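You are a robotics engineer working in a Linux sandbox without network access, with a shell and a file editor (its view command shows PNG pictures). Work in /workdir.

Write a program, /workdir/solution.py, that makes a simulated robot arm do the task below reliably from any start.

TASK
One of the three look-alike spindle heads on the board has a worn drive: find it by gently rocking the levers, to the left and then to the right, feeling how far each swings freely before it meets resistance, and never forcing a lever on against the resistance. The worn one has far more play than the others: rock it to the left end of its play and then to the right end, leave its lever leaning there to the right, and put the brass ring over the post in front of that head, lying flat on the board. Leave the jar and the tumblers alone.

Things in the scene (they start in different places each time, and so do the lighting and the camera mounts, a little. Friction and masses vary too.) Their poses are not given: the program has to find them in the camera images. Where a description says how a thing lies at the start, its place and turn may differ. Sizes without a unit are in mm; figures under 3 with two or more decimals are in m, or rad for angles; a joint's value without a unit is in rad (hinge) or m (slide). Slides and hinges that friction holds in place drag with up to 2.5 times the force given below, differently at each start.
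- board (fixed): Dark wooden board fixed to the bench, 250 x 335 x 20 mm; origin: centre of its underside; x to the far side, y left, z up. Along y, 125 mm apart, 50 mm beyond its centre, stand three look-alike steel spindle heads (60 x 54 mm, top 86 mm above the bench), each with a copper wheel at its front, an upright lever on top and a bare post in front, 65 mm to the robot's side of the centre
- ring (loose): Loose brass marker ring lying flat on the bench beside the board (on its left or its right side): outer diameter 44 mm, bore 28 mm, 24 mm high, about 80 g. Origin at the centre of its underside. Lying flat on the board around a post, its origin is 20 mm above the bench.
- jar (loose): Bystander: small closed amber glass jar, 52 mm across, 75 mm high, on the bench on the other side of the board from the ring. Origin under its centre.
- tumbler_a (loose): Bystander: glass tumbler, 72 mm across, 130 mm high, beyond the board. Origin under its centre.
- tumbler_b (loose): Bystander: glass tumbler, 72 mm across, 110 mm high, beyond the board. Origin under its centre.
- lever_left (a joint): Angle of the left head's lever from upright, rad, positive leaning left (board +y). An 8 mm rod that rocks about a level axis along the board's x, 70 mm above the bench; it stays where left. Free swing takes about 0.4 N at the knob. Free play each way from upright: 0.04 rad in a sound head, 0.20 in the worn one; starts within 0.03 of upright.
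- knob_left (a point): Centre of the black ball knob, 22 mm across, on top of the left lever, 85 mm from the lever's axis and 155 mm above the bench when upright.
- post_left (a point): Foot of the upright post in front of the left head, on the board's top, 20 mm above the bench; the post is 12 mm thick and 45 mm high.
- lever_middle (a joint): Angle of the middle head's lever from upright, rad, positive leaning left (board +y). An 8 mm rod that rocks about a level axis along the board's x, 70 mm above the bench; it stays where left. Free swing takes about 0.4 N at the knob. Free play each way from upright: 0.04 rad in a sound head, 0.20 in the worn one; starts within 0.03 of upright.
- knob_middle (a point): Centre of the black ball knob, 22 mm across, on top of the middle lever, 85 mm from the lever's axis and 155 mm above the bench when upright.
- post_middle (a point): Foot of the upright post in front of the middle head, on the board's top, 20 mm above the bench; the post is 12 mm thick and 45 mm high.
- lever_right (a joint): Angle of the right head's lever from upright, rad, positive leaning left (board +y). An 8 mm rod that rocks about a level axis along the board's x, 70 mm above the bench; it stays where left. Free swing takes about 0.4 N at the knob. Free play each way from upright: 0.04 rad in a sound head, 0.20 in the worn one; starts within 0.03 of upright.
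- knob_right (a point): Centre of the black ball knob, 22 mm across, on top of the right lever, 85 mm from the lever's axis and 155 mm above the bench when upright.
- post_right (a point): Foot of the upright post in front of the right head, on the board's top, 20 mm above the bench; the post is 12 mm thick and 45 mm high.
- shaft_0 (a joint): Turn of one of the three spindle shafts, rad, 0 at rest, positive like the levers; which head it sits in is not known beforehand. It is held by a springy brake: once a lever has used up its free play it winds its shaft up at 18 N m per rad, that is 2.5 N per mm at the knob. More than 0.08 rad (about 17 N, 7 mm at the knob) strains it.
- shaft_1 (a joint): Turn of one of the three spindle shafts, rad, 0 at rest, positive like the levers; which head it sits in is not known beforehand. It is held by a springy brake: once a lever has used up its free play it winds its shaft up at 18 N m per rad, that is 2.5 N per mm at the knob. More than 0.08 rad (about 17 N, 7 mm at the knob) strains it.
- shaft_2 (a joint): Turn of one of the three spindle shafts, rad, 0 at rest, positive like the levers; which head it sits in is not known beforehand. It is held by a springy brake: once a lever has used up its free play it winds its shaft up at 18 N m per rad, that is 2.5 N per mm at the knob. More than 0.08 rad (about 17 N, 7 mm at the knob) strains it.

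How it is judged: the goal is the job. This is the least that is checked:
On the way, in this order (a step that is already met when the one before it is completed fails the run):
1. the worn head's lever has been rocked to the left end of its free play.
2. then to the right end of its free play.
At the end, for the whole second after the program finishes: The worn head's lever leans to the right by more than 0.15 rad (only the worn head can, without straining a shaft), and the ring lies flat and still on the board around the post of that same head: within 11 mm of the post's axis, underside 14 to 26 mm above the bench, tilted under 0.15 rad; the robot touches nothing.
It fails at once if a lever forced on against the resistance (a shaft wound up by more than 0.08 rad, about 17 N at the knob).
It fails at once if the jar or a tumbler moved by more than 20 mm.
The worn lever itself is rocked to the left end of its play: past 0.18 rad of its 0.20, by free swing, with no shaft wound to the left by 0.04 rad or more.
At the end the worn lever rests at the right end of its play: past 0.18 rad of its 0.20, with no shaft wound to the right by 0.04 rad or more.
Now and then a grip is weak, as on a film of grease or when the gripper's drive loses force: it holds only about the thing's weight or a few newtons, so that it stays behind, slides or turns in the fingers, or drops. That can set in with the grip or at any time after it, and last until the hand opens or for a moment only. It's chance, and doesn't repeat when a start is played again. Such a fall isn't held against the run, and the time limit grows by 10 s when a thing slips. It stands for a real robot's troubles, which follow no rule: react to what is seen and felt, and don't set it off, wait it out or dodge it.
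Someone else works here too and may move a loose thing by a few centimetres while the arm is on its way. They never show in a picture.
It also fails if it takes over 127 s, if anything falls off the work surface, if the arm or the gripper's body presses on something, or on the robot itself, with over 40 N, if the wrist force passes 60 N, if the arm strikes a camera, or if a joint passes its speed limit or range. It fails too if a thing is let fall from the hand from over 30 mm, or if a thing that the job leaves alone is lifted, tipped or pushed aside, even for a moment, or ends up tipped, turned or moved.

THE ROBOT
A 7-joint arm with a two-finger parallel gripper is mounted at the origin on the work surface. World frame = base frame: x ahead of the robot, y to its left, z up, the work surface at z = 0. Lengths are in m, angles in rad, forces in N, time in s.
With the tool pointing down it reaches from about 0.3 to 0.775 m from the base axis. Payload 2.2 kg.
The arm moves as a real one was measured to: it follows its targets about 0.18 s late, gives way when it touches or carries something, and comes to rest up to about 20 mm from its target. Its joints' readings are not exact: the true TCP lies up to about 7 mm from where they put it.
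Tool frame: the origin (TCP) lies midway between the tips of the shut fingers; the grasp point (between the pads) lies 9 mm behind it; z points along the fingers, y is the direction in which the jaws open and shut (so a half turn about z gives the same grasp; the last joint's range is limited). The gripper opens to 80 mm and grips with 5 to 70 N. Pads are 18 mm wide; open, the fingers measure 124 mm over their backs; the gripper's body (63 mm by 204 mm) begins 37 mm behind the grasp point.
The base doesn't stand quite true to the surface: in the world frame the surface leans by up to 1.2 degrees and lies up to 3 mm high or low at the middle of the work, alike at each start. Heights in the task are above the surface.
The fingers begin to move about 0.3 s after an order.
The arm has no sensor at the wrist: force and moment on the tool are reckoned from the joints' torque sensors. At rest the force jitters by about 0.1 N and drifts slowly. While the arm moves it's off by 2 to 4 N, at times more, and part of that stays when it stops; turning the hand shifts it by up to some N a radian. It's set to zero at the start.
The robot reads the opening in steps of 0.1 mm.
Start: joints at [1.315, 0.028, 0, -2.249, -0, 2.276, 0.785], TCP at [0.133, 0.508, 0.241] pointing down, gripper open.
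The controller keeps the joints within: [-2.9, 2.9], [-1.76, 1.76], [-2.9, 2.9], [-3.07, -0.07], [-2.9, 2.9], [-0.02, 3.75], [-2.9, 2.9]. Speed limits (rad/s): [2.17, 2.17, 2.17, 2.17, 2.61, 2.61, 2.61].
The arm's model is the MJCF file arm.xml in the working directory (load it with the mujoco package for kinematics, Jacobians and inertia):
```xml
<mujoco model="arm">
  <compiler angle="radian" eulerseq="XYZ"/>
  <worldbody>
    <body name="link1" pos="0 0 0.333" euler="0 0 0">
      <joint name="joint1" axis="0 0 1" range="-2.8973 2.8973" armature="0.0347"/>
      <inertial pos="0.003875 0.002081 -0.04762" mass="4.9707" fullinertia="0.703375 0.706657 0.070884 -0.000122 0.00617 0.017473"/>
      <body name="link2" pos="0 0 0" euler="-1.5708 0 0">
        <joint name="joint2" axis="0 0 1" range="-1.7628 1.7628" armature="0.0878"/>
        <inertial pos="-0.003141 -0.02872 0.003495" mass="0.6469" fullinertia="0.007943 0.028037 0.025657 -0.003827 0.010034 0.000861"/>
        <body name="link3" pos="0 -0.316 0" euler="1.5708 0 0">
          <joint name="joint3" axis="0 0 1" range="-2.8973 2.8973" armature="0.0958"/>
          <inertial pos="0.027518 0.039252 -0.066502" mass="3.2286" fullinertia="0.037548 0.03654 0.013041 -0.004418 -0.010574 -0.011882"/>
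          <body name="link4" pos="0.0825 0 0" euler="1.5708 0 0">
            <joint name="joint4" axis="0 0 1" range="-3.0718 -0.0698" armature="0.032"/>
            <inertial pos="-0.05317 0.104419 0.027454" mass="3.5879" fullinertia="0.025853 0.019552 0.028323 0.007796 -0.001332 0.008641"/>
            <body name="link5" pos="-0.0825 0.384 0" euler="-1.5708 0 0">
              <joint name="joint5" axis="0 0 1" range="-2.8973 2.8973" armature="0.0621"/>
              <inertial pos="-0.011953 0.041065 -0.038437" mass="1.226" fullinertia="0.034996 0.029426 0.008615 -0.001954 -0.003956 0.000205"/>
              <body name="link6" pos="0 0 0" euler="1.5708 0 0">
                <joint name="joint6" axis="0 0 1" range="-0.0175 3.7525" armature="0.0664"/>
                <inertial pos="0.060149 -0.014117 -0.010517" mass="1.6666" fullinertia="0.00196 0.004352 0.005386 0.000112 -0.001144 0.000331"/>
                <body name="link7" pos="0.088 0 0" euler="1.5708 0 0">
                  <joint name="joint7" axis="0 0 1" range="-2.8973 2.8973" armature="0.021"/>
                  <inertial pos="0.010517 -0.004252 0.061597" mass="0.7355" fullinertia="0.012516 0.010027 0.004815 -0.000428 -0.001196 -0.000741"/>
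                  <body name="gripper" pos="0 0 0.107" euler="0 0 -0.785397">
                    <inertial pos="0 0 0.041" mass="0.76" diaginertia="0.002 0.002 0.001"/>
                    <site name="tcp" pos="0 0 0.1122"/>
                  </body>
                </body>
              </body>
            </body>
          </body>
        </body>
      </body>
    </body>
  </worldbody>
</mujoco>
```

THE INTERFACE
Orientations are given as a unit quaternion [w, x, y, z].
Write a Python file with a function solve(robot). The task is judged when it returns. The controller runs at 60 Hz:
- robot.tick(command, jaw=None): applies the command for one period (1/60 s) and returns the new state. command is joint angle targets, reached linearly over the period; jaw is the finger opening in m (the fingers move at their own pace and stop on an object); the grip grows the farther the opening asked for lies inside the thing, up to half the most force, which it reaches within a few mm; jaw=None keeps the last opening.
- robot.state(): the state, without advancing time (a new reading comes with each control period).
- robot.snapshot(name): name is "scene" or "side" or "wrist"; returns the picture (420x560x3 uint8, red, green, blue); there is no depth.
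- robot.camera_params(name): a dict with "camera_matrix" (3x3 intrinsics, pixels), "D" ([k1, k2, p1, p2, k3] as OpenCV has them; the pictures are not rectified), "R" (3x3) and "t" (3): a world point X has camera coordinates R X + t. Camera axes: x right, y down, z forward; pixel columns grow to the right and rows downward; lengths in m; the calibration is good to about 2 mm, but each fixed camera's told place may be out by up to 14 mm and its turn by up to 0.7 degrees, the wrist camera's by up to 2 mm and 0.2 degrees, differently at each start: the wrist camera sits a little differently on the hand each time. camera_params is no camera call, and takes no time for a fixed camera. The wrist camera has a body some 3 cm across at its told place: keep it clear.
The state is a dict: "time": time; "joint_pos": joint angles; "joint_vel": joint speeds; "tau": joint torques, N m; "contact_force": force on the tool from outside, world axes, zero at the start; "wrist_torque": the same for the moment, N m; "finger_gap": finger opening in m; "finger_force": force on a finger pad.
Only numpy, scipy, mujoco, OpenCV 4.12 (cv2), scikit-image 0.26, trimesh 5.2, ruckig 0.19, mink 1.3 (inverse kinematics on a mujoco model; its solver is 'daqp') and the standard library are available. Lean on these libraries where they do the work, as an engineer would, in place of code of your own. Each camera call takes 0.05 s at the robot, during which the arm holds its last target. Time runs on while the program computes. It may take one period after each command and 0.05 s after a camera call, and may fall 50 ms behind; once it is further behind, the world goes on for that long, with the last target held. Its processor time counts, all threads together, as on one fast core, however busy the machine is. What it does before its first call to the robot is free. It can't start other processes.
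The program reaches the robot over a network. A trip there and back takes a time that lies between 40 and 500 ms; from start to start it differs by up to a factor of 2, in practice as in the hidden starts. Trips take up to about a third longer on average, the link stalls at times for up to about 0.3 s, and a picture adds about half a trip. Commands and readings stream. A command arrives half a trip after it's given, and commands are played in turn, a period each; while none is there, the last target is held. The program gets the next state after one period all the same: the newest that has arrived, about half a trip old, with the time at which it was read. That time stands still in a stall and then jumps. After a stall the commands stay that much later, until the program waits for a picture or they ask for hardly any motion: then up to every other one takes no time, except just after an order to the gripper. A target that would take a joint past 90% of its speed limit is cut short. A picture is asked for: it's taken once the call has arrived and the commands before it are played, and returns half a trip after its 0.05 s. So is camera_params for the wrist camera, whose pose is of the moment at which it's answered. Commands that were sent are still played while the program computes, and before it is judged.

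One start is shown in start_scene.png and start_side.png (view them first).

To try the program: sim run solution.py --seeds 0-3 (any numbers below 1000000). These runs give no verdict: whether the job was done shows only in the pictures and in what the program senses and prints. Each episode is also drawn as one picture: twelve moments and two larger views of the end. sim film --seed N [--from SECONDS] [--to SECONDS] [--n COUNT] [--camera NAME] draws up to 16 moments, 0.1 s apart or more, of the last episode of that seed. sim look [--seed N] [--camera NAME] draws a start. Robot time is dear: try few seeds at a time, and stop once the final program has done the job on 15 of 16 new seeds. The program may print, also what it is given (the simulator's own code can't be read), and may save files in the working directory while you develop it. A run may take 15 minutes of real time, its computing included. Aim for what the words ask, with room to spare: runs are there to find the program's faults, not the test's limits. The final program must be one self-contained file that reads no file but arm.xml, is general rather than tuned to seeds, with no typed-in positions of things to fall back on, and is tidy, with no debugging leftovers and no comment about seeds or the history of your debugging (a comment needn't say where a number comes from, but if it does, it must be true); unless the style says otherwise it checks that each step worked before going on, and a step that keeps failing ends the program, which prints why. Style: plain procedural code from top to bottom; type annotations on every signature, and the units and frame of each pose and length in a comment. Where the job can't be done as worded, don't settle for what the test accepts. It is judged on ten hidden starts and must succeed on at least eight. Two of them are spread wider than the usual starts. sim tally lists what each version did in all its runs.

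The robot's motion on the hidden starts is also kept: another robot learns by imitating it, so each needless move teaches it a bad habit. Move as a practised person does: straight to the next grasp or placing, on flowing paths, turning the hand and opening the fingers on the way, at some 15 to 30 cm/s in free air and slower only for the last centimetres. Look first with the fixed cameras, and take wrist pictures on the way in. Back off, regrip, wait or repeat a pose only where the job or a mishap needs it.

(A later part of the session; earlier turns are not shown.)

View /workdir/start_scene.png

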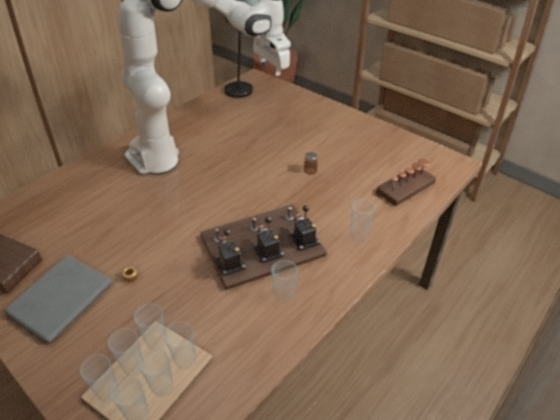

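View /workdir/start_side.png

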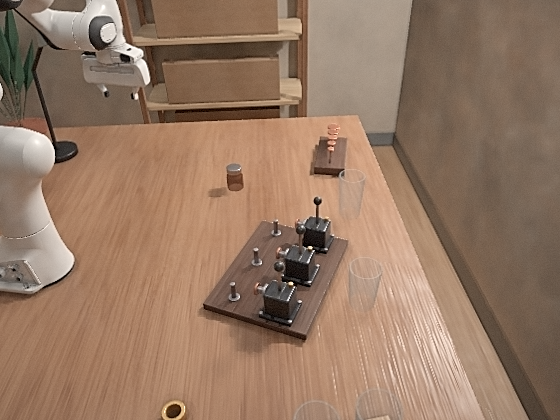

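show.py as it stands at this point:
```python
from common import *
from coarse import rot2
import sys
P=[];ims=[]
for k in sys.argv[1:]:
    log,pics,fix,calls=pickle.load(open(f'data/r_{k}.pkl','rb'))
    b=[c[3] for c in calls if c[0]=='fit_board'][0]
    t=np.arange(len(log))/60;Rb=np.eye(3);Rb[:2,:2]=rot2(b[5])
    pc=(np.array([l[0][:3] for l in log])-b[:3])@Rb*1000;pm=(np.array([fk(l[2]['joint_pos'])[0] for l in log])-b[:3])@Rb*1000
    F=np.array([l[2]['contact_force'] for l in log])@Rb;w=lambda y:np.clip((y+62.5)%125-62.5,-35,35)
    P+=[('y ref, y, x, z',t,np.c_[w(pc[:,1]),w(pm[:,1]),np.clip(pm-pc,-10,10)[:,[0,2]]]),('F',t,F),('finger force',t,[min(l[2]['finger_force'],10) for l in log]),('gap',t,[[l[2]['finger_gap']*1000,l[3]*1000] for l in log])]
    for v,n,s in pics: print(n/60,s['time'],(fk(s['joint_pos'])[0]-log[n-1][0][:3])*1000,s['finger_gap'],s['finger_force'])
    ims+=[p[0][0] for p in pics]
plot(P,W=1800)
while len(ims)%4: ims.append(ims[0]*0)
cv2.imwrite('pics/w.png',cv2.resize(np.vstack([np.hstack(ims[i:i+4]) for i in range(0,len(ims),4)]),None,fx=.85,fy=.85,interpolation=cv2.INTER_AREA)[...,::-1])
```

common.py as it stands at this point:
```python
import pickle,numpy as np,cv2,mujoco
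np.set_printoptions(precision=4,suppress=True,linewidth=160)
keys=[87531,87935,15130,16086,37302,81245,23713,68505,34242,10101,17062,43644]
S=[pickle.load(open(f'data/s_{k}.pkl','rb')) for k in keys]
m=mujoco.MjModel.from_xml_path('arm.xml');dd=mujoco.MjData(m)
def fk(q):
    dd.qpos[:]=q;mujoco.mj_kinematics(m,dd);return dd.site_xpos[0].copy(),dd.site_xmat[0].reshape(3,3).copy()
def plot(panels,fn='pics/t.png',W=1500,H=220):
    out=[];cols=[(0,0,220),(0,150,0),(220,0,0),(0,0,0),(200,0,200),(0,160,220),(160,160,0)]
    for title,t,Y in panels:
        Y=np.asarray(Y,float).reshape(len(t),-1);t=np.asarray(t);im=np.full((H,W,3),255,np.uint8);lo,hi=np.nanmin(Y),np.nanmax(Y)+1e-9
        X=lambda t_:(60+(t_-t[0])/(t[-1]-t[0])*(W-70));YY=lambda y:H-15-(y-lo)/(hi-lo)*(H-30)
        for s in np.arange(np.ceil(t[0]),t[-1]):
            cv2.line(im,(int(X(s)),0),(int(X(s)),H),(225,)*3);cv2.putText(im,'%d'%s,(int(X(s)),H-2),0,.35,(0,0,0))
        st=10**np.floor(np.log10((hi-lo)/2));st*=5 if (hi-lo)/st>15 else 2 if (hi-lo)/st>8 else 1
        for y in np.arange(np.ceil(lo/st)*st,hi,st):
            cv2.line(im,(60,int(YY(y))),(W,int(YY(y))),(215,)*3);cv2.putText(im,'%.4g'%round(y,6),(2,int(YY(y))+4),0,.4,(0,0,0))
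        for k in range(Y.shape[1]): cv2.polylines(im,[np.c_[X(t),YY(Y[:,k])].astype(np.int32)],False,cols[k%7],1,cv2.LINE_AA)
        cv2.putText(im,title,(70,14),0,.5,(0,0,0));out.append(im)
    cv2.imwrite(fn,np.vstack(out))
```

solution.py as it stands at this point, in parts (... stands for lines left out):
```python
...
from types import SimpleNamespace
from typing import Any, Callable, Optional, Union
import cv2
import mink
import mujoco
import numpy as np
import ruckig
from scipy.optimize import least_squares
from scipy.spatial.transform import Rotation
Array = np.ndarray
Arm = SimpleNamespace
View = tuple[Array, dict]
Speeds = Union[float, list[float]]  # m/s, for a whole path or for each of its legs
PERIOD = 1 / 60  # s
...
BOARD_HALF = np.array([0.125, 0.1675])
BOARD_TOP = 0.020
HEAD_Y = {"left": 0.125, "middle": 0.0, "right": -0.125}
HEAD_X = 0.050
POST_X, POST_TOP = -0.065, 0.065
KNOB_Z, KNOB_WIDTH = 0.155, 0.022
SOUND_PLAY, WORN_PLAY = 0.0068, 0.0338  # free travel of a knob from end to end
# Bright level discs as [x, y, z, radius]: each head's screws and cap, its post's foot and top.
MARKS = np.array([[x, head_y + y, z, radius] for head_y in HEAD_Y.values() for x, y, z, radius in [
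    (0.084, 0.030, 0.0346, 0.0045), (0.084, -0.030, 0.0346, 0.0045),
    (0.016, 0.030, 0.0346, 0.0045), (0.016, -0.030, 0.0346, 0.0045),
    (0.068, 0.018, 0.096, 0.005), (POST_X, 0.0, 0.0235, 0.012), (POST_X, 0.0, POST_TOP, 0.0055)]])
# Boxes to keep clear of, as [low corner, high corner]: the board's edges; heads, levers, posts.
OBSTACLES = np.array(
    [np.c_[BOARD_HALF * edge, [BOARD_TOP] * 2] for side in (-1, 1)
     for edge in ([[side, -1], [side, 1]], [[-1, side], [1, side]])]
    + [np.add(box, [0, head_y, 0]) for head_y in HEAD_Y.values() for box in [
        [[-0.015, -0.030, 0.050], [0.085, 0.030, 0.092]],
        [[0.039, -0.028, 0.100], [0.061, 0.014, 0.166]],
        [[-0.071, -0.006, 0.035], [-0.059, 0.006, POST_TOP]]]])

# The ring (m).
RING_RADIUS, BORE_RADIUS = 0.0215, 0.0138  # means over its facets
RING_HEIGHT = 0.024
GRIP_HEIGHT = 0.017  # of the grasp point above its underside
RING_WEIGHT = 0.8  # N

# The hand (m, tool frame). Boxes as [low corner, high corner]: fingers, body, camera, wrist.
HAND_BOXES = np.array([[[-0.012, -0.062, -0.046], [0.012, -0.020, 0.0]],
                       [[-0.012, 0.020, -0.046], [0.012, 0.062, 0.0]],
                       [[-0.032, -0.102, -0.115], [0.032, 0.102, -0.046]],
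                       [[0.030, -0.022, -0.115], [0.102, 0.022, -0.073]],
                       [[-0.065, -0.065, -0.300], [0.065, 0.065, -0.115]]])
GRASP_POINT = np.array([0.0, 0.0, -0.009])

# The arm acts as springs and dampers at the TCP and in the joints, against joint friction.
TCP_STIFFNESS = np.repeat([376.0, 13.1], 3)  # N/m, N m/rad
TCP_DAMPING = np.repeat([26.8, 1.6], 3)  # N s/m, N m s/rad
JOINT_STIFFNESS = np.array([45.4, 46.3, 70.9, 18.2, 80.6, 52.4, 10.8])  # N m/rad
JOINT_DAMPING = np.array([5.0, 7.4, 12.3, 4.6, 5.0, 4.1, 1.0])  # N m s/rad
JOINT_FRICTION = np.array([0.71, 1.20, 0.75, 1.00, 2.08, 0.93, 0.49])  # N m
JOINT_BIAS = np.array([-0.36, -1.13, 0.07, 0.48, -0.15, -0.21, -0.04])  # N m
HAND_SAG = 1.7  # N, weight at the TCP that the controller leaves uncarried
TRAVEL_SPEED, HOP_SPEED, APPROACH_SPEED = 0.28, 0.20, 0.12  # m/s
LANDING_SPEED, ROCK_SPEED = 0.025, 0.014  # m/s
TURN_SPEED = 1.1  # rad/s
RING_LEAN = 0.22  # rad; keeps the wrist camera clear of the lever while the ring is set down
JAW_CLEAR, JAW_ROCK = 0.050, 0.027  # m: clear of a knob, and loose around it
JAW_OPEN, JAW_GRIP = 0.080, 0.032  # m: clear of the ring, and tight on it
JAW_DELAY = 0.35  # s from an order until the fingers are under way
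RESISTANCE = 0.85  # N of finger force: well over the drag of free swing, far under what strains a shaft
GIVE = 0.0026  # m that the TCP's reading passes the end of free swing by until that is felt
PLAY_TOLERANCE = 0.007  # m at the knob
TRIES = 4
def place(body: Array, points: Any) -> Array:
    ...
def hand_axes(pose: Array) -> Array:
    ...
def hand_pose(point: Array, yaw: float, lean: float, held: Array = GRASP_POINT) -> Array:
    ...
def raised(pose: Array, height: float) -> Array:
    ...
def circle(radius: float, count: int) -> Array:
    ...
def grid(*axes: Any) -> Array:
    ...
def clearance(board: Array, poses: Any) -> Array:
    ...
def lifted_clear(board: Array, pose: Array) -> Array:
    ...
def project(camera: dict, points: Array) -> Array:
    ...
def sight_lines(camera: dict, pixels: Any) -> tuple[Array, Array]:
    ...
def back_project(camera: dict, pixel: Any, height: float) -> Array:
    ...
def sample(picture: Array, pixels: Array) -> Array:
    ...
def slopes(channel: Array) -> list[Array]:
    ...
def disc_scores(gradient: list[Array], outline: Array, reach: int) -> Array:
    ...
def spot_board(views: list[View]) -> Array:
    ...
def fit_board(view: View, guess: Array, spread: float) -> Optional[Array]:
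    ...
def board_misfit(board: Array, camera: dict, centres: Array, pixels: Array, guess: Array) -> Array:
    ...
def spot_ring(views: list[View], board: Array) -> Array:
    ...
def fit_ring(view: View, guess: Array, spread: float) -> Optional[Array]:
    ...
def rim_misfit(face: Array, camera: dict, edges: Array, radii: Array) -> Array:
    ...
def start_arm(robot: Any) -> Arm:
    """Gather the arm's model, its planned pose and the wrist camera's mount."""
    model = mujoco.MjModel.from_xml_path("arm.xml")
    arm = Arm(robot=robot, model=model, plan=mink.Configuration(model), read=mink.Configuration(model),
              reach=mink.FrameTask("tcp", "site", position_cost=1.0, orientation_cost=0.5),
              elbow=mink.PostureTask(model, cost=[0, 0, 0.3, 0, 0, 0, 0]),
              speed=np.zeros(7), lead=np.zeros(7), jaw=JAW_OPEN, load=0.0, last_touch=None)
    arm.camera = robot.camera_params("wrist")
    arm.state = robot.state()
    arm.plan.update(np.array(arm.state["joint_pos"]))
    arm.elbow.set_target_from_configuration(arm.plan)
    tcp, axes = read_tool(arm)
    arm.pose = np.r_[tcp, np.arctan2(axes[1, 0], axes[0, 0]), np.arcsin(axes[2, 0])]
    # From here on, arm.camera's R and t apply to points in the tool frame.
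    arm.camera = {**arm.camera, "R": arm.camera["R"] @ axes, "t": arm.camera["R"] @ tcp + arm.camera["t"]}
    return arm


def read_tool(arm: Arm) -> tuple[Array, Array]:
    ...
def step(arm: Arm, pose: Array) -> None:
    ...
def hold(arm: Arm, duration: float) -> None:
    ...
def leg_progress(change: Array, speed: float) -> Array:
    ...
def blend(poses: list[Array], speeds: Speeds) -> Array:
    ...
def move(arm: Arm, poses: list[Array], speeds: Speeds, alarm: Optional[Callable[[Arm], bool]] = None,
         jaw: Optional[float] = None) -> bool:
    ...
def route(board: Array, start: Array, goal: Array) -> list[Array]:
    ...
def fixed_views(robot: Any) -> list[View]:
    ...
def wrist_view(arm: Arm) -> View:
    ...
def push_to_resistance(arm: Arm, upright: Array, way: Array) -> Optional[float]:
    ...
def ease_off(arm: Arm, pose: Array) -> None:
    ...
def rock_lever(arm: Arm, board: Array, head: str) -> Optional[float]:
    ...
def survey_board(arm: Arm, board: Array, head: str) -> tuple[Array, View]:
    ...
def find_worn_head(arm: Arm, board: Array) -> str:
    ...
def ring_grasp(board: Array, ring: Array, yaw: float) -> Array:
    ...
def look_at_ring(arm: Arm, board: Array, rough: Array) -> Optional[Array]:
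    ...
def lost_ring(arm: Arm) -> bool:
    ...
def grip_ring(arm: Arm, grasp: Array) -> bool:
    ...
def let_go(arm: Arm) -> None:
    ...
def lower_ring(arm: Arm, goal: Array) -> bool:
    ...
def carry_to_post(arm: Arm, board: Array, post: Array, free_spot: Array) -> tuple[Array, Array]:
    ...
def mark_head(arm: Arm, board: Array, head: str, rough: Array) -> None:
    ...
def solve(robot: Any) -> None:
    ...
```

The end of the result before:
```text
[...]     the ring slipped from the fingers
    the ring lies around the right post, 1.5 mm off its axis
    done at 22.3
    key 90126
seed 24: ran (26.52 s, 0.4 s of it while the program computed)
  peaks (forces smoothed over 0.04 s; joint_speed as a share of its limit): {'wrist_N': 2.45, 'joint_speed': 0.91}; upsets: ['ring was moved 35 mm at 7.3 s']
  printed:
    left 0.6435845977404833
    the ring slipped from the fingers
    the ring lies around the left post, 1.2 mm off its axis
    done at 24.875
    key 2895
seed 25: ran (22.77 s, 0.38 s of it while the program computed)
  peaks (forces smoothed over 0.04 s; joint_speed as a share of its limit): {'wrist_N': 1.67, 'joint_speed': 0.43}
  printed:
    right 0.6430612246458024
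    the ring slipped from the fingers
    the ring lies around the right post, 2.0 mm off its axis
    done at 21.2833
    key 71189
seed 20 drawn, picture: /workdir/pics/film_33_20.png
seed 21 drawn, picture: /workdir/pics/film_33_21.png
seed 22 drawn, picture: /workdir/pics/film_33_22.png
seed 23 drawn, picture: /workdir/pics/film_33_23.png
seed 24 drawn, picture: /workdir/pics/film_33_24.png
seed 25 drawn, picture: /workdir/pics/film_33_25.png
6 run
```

```bash
cd /workdir; python show.py 78827 2895 >/dev/null; python - <<'E'
from common import *
import solution as s
P=[]
for k in (67308,2895,78827):
    log,pics,fix,calls=pickle.load(open(f'data/r_{k}.pkl','rb'));t=np.arange(len(log))/60
    v=np.array([l[2]['joint_vel'] for l in log]);q=np.array([l[1] for l in log])
    P+=[('v',t,v),('cmd v',t,np.clip(np.gradient(q,axis=0)*60,-4,4)),('age',t,np.clip(np.gradient([l[2]['time'] for l in log]),0,.2))]
b=[c[3] for c in calls if c[0]=='fit_board'][0]
for c in calls:
    if c[0]=='fit_ring':print(c[3],s.Rotation.from_euler('xyz',b[3:]).inv().apply(c[3][:3]-b[:3]))
plot(P,H=170)
E
```

View /workdir/pics/t.png

View /workdir/pics/w.png

```text
[ 0.4757 -0.2654  0.0023 -0.0132 -0.0126  0.    ] [-0.057  -0.2447 -0.0056]
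[ 0.4922 -0.0561  0.0226  0.0338 -0.0385  0.    ] [-0.0774 -0.0363  0.0199]
```

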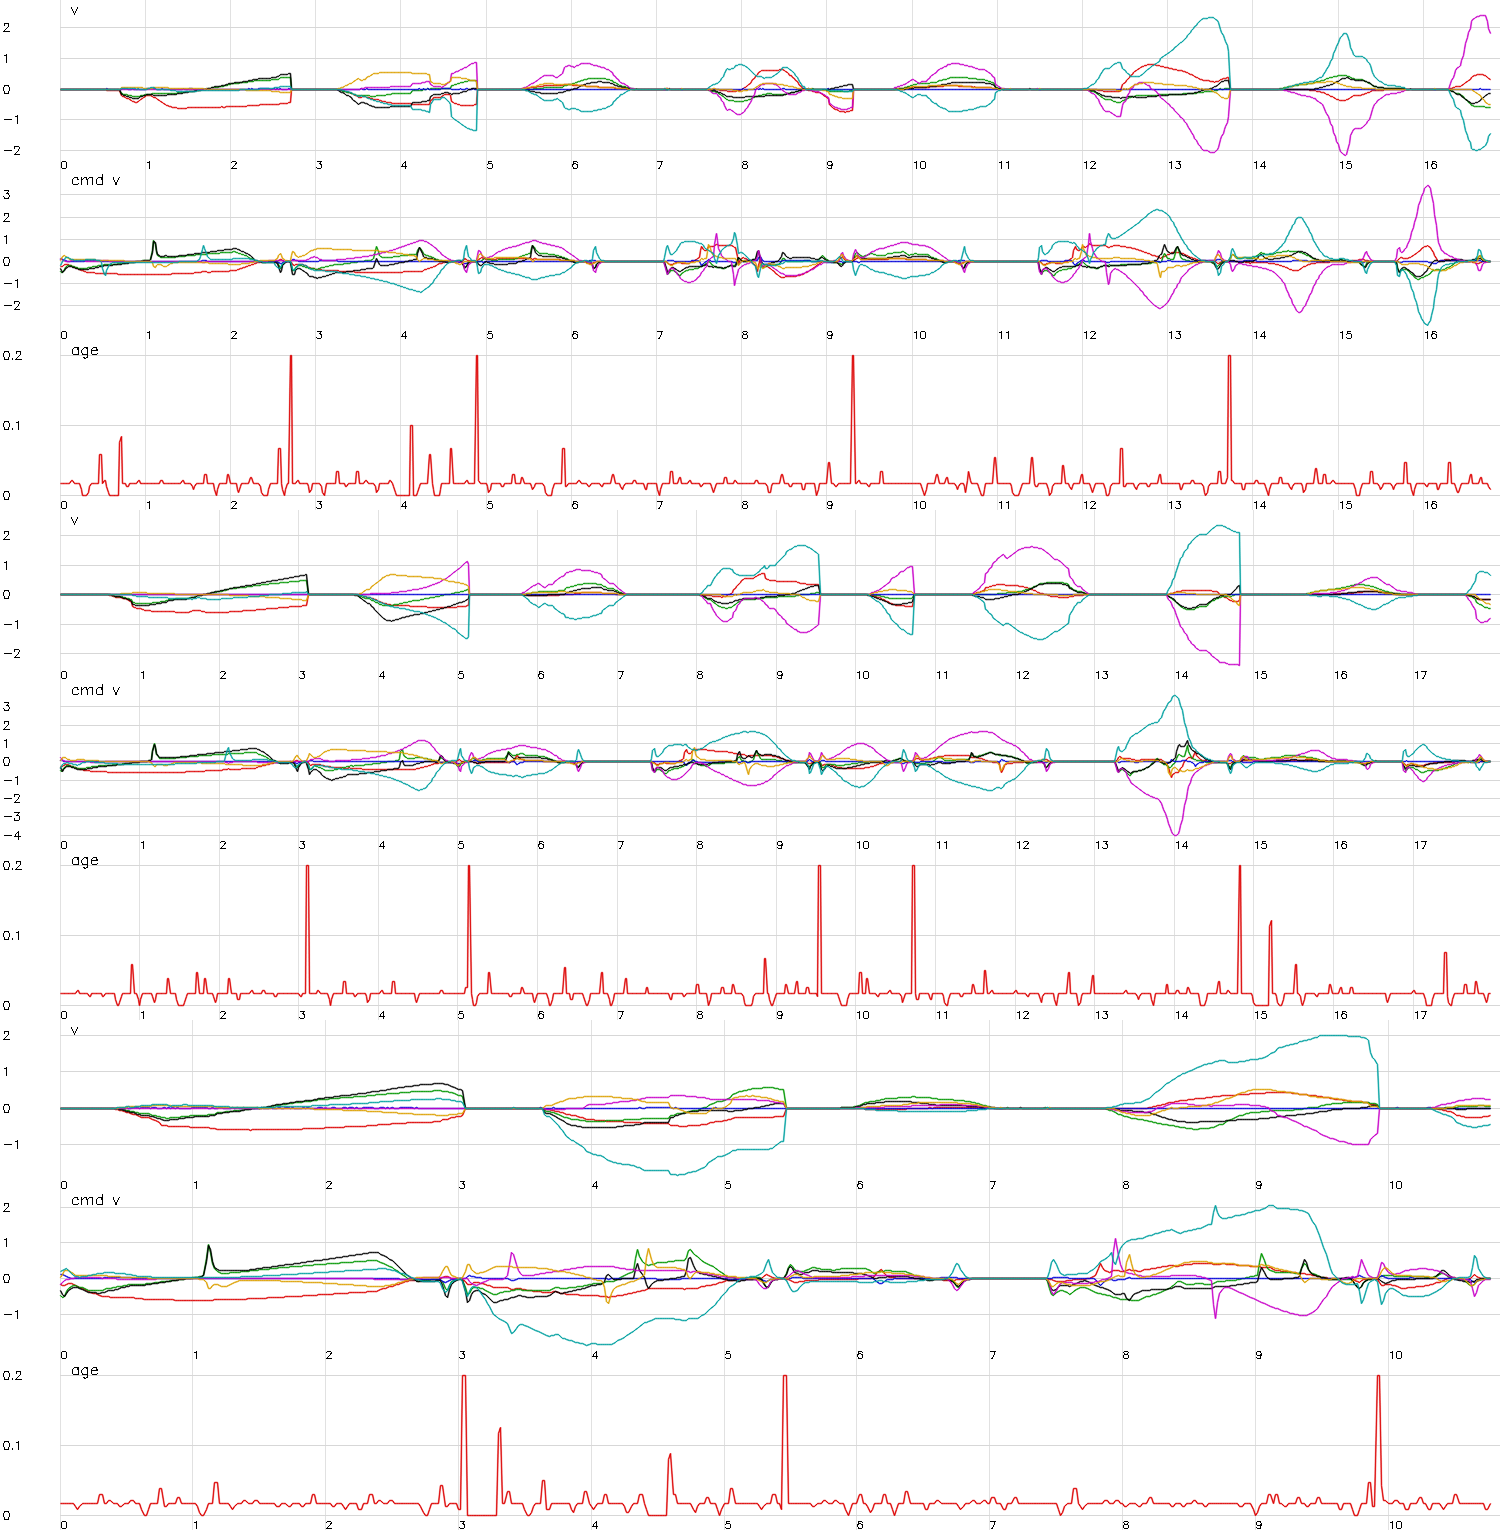

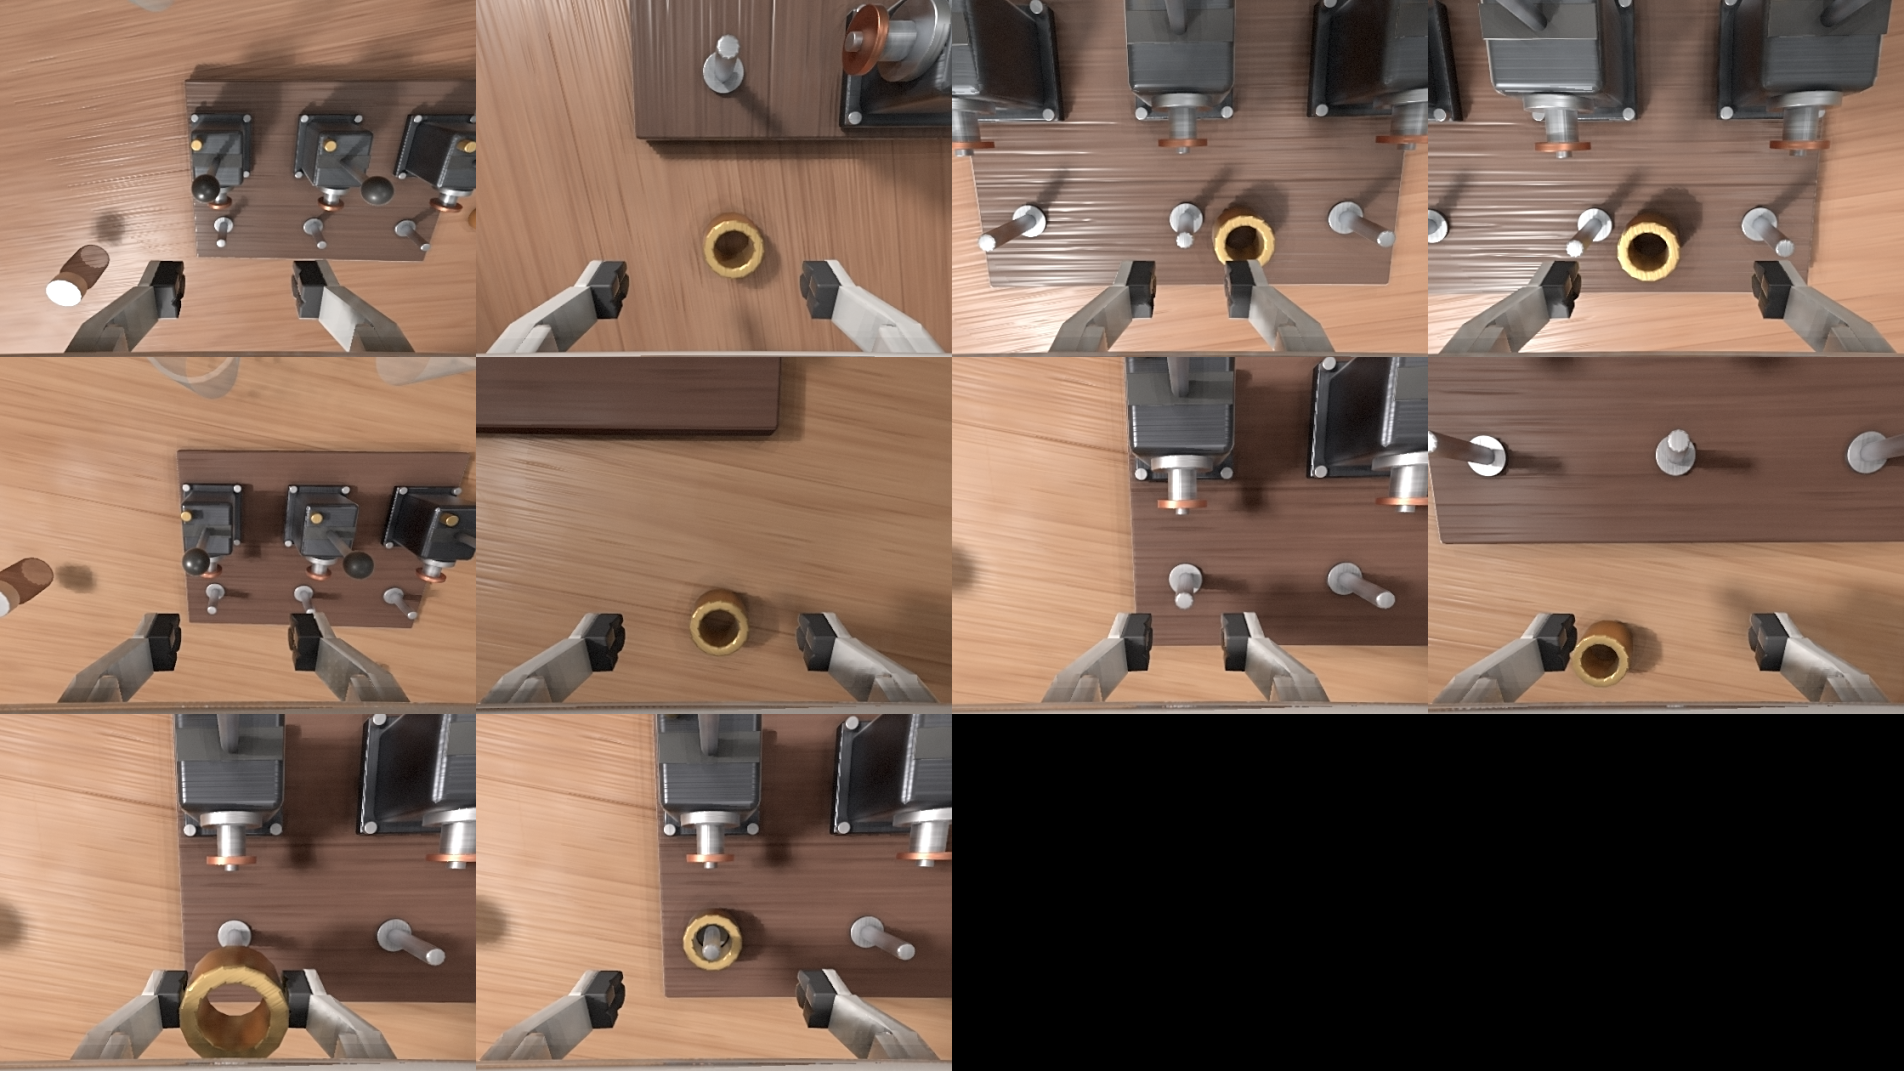

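```bash
cd /workdir; python - <<'E'
s=open('solution.py').read()
def R(a,b):
    global s
    assert s.count(a)==1,a
    s=s.replace(a,b)
R("elbow=mink.PostureTask(model, cost=[0, 0, 0.3, 0, 0, 0, 0])","posture=mink.PostureTask(model, cost=[0, 0, 0.01, 0, 0.012, 0, 0])")
s=s.replace("arm.elbow","arm.posture")
R("""    arm = Arm(robot""","""    # Joints 3 and 5 share the sideways tilt, so neither spins when the wrist is stretched out.
    arm = Arm(robot""")
R("""        [[-0.015, -0.030, 0.050], [0.085, 0.030, 0.092]],
""","""        [[0.016, -0.029, 0.030], [0.084, 0.029, 0.090]],
        [[-0.013, -0.015, 0.058], [0.010, 0.015, 0.083]],
""")
R("heads, levers, posts.","heads, wheels, levers, posts.")
s=s.replace("[-0.012, -0.062","[-0.010, -0.062").replace("[0.012, -0.020","[0.010, -0.020").replace("[-0.012, 0.020","[-0.010, 0.020").replace("[0.012, 0.062","[0.010, 0.062")
open('solution.py','w').write(s)
E
cat > kin.py <<'E'
from common import *
import solution as s,time
class Fake:
    def __init__(z): z.q=S[0]['state']['joint_pos'];z.L=[]
    def camera_params(z,n): return S[0][n][1]
    def state(z): return dict(joint_pos=z.q,finger_force=0,finger_gap=.043)
    def tick(z,q,j): z.q=z.arm.plan.q;z.L.append(np.r_[q,z.q,z.arm.pose,np.linalg.norm(fk(z.q)[0]-z.arm.pose[:3])]);return z.state()
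s.wrist_view=lambda a:s.hold(a,.12);s.fit_ring=lambda *a:None
rng=np.random.default_rng(0);out=[]
for i in range(80):
    b=np.r_[rng.uniform(.5,.68),rng.uniform(-.15,.15),0,0,0,rng.uniform(-.75,.75)]
    while 1:
        r=np.r_[rng.uniform(.37,.6),rng.uniform(-.48,.48),0];l=s.Rotation.from_euler('z',-b[5]).apply(r-b[:3])
        if abs(l[1])>.205:break
    y=rng.choice([.125,0,-.125]);F=Fake();a=F.arm=s.start_arm(F)
    s.move(a,[np.r_[s.place(b,[.05,.11,.235]),b[5],0]],.28);u=s.hand_pose(s.place(b,[.05,y-.019,.153]),b[5],0);s.move(a,[s.raised(u,.04),u],.2);n0=len(F.L)
    s.look_at_ring(a,b,r+np.r_[rng.uniform(-.02,.02,2),0]);g=s.ring_grasp(b,np.r_[r,0,0,0],a.pose[3]);s.move(a,[s.raised(g,.045),g],.12)
    o=s.hand_pose(s.place(b,[-.065,y,.115]),b[5],s.RING_LEAN);t=time.process_time();ro=s.route(b,s.raised(g,.04),o);t=time.process_time()-t;s.move(a,ro,.28);n1=len(F.L);s.lower_ring(a,s.raised(o,-.078));s.look_at_ring(a,b,s.place(b,[-.065,y,.02]))
    L=np.array(F.L);v=abs(np.diff(L[:,7:14],axis=0)).max(0)*60
    out.append(np.r_[v,abs(L[:,[2,4,6]]).max(0),L[:,5].max(),L[:,-1].max()*1e3,s.clearance(b,L[n0+35:n1:3,14:19]).min()*1e3,t,abs(g[3]-b[5])])
out=np.array(out);print('v1..7 q3 q5 q7 q6 err clear t turn');print(out.max(0),np.median(out,0),out.min(0),sep='\n');print(np.sort(out[:,-3])[:10])
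b=np.r_[.58,0,0,0,0,0]
for x in np.arange(0,-.17,-.01):
    print(' '.join('%2d'%(1e3*s.clearance(b,[s.ring_grasp(b,np.r_[.58+x,y,.02*(x>-.125 and y<.1675),0,0,0],0)])[0]) for y in np.arange(0,.24,.01)))
for k in (23713,68505,34242,10101,17062,43644,67308,37967,90126,2895,71189):
    log,pics,fix,calls=pickle.load(open(f'data/r_{k}.pkl','rb'))
    for c in calls:
        if c[0]=='fit_ring' and c[1][2]<.1: print(k,(c[3][:3]-c[1][1])*1e3,c[3][3:5])
E
python kin.py
```

```text
v1..7 q3 q5 q7 q6 err clear t turn
[11.7815  1.7141 11.2591  2.8666  6.441   1.2003  4.7713  1.2964  0.9553  2.4541  3.3729  3.641  26.2145  0.0838  1.5708]
[ 0.7625  0.5956  0.369   0.7504  0.2856  0.4929  0.6923  0.2905  0.2252  1.3568  3.0661  0.0603 26.1156  0.0074  0.    ]
[0.5479 0.4603 0.1042 0.4096 0.1182 0.3146 0.4129 0.1239 0.0962 0.7838 2.6455 0.0206 0.     0.0033 0.    ]
[ 0.      6.4468  8.6424 12.1081 14.5224 17.1478 19.5313 20.2437 20.3414 21.9608]
 0  0  0  0  0  0  0  0  0  0  0  0  0  0  0  0  0  0  0  0  0  0  0 11
 0  0  0  0  0  0  0  0  0  0  0  0  0  0  0  0  0  0  0  0  0  0  8 11
 0  0  0  0  0  0  0  0  0  0  0  0  0  0  0  0  0  0  0  0  0  0  8 10
 0  0  0  0  0  0  0  0  0  0  0  0  0  0  0  0  0  0  0  0 13 14 14 11
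 0  0  0  0  2  2  2  2  0  0  0  0  0  0  0  0  0  0  0  0 12 15 17 20
 3  3  0  0  0  0  0  0  0  0  0  0  3  3  0  0  0  0  0  0 13 16 18 20
 7  3  0  0  0  0  0  0  0  0  0  0  7  7  0  0  8  0  0  0 13 20 21 22
 9  3  0  0  0  0  0  0  0  0  0  0  8  8  6  7  8  0  0  0 12 22 21 23
11  5  6  3  3  5  0  2  4  4  3  7  8  8  5  6 11  4  3  0 14 23 23 23
13 12 10  9 10  9  8  8 10 10 10  7  8  9  9  9 12  4  5  0 15 25 27 26
16 16 16 16 16 16 16 16 16 16 11  9  9  9  7  7 14  6  6  0 17 21 22 21
 9  9  9  9  9  9  9  9  9  9  9  9  9  9  9  9 12  7  5  9 19 24 27 27
 6 12 14 15 16  6 10  6  8 15 14 14  6  9  9  6 10  7  9 15 23 24 26 26
 0  6 10 11 13 14 15 14 14 13 13  8  6  7  0  0  8 11 16 21 22 21 27 25
 5  5  5  5  5  5  5  5  5  5  5  5  5  5  5  5 10 15 22 23 22 24 21 25
15 15 15 15 15 15 15 15 15 15 15 15 15 15 15 15 15 19 24 22 24 21 23 25
24 24 24 24 24 24 24 24 24 24 24 24 24 24 24 24 24 24 24 24 24 24 24 24
23713 [ 4.3477 -0.4131  4.1388] [-0.0313 -0.0278]
68505 [-0.6368  1.3345  0.1172] [ 0.0023 -0.0079]
34242 [3.9693 0.6351 3.1087] [-0.0054 -0.0153]
10101 [-1.5956 -0.2879 -0.594 ] [-0.0154 -0.012 ]
17062 [4.5105 1.4149 3.8627] [ 0.0089 -0.0297]
43644 [ 0.3286 -0.2799  2.8476] [-0.0147 -0.0201]
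67308 [0.9956 0.2151 2.8518] [-0.0123 -0.0098]
37967 [3.9629 0.5975 4.5581] [ 0.026  -0.0982]
90126 [1.7238 0.5047 2.6457] [ 0.0004 -0.0202]
2895 [-0.7902  1.0493  3.9139] [-0.0313  0.0003]
71189 [3.4166 2.0904 3.3983] [-0.0126 -0.0119]
```

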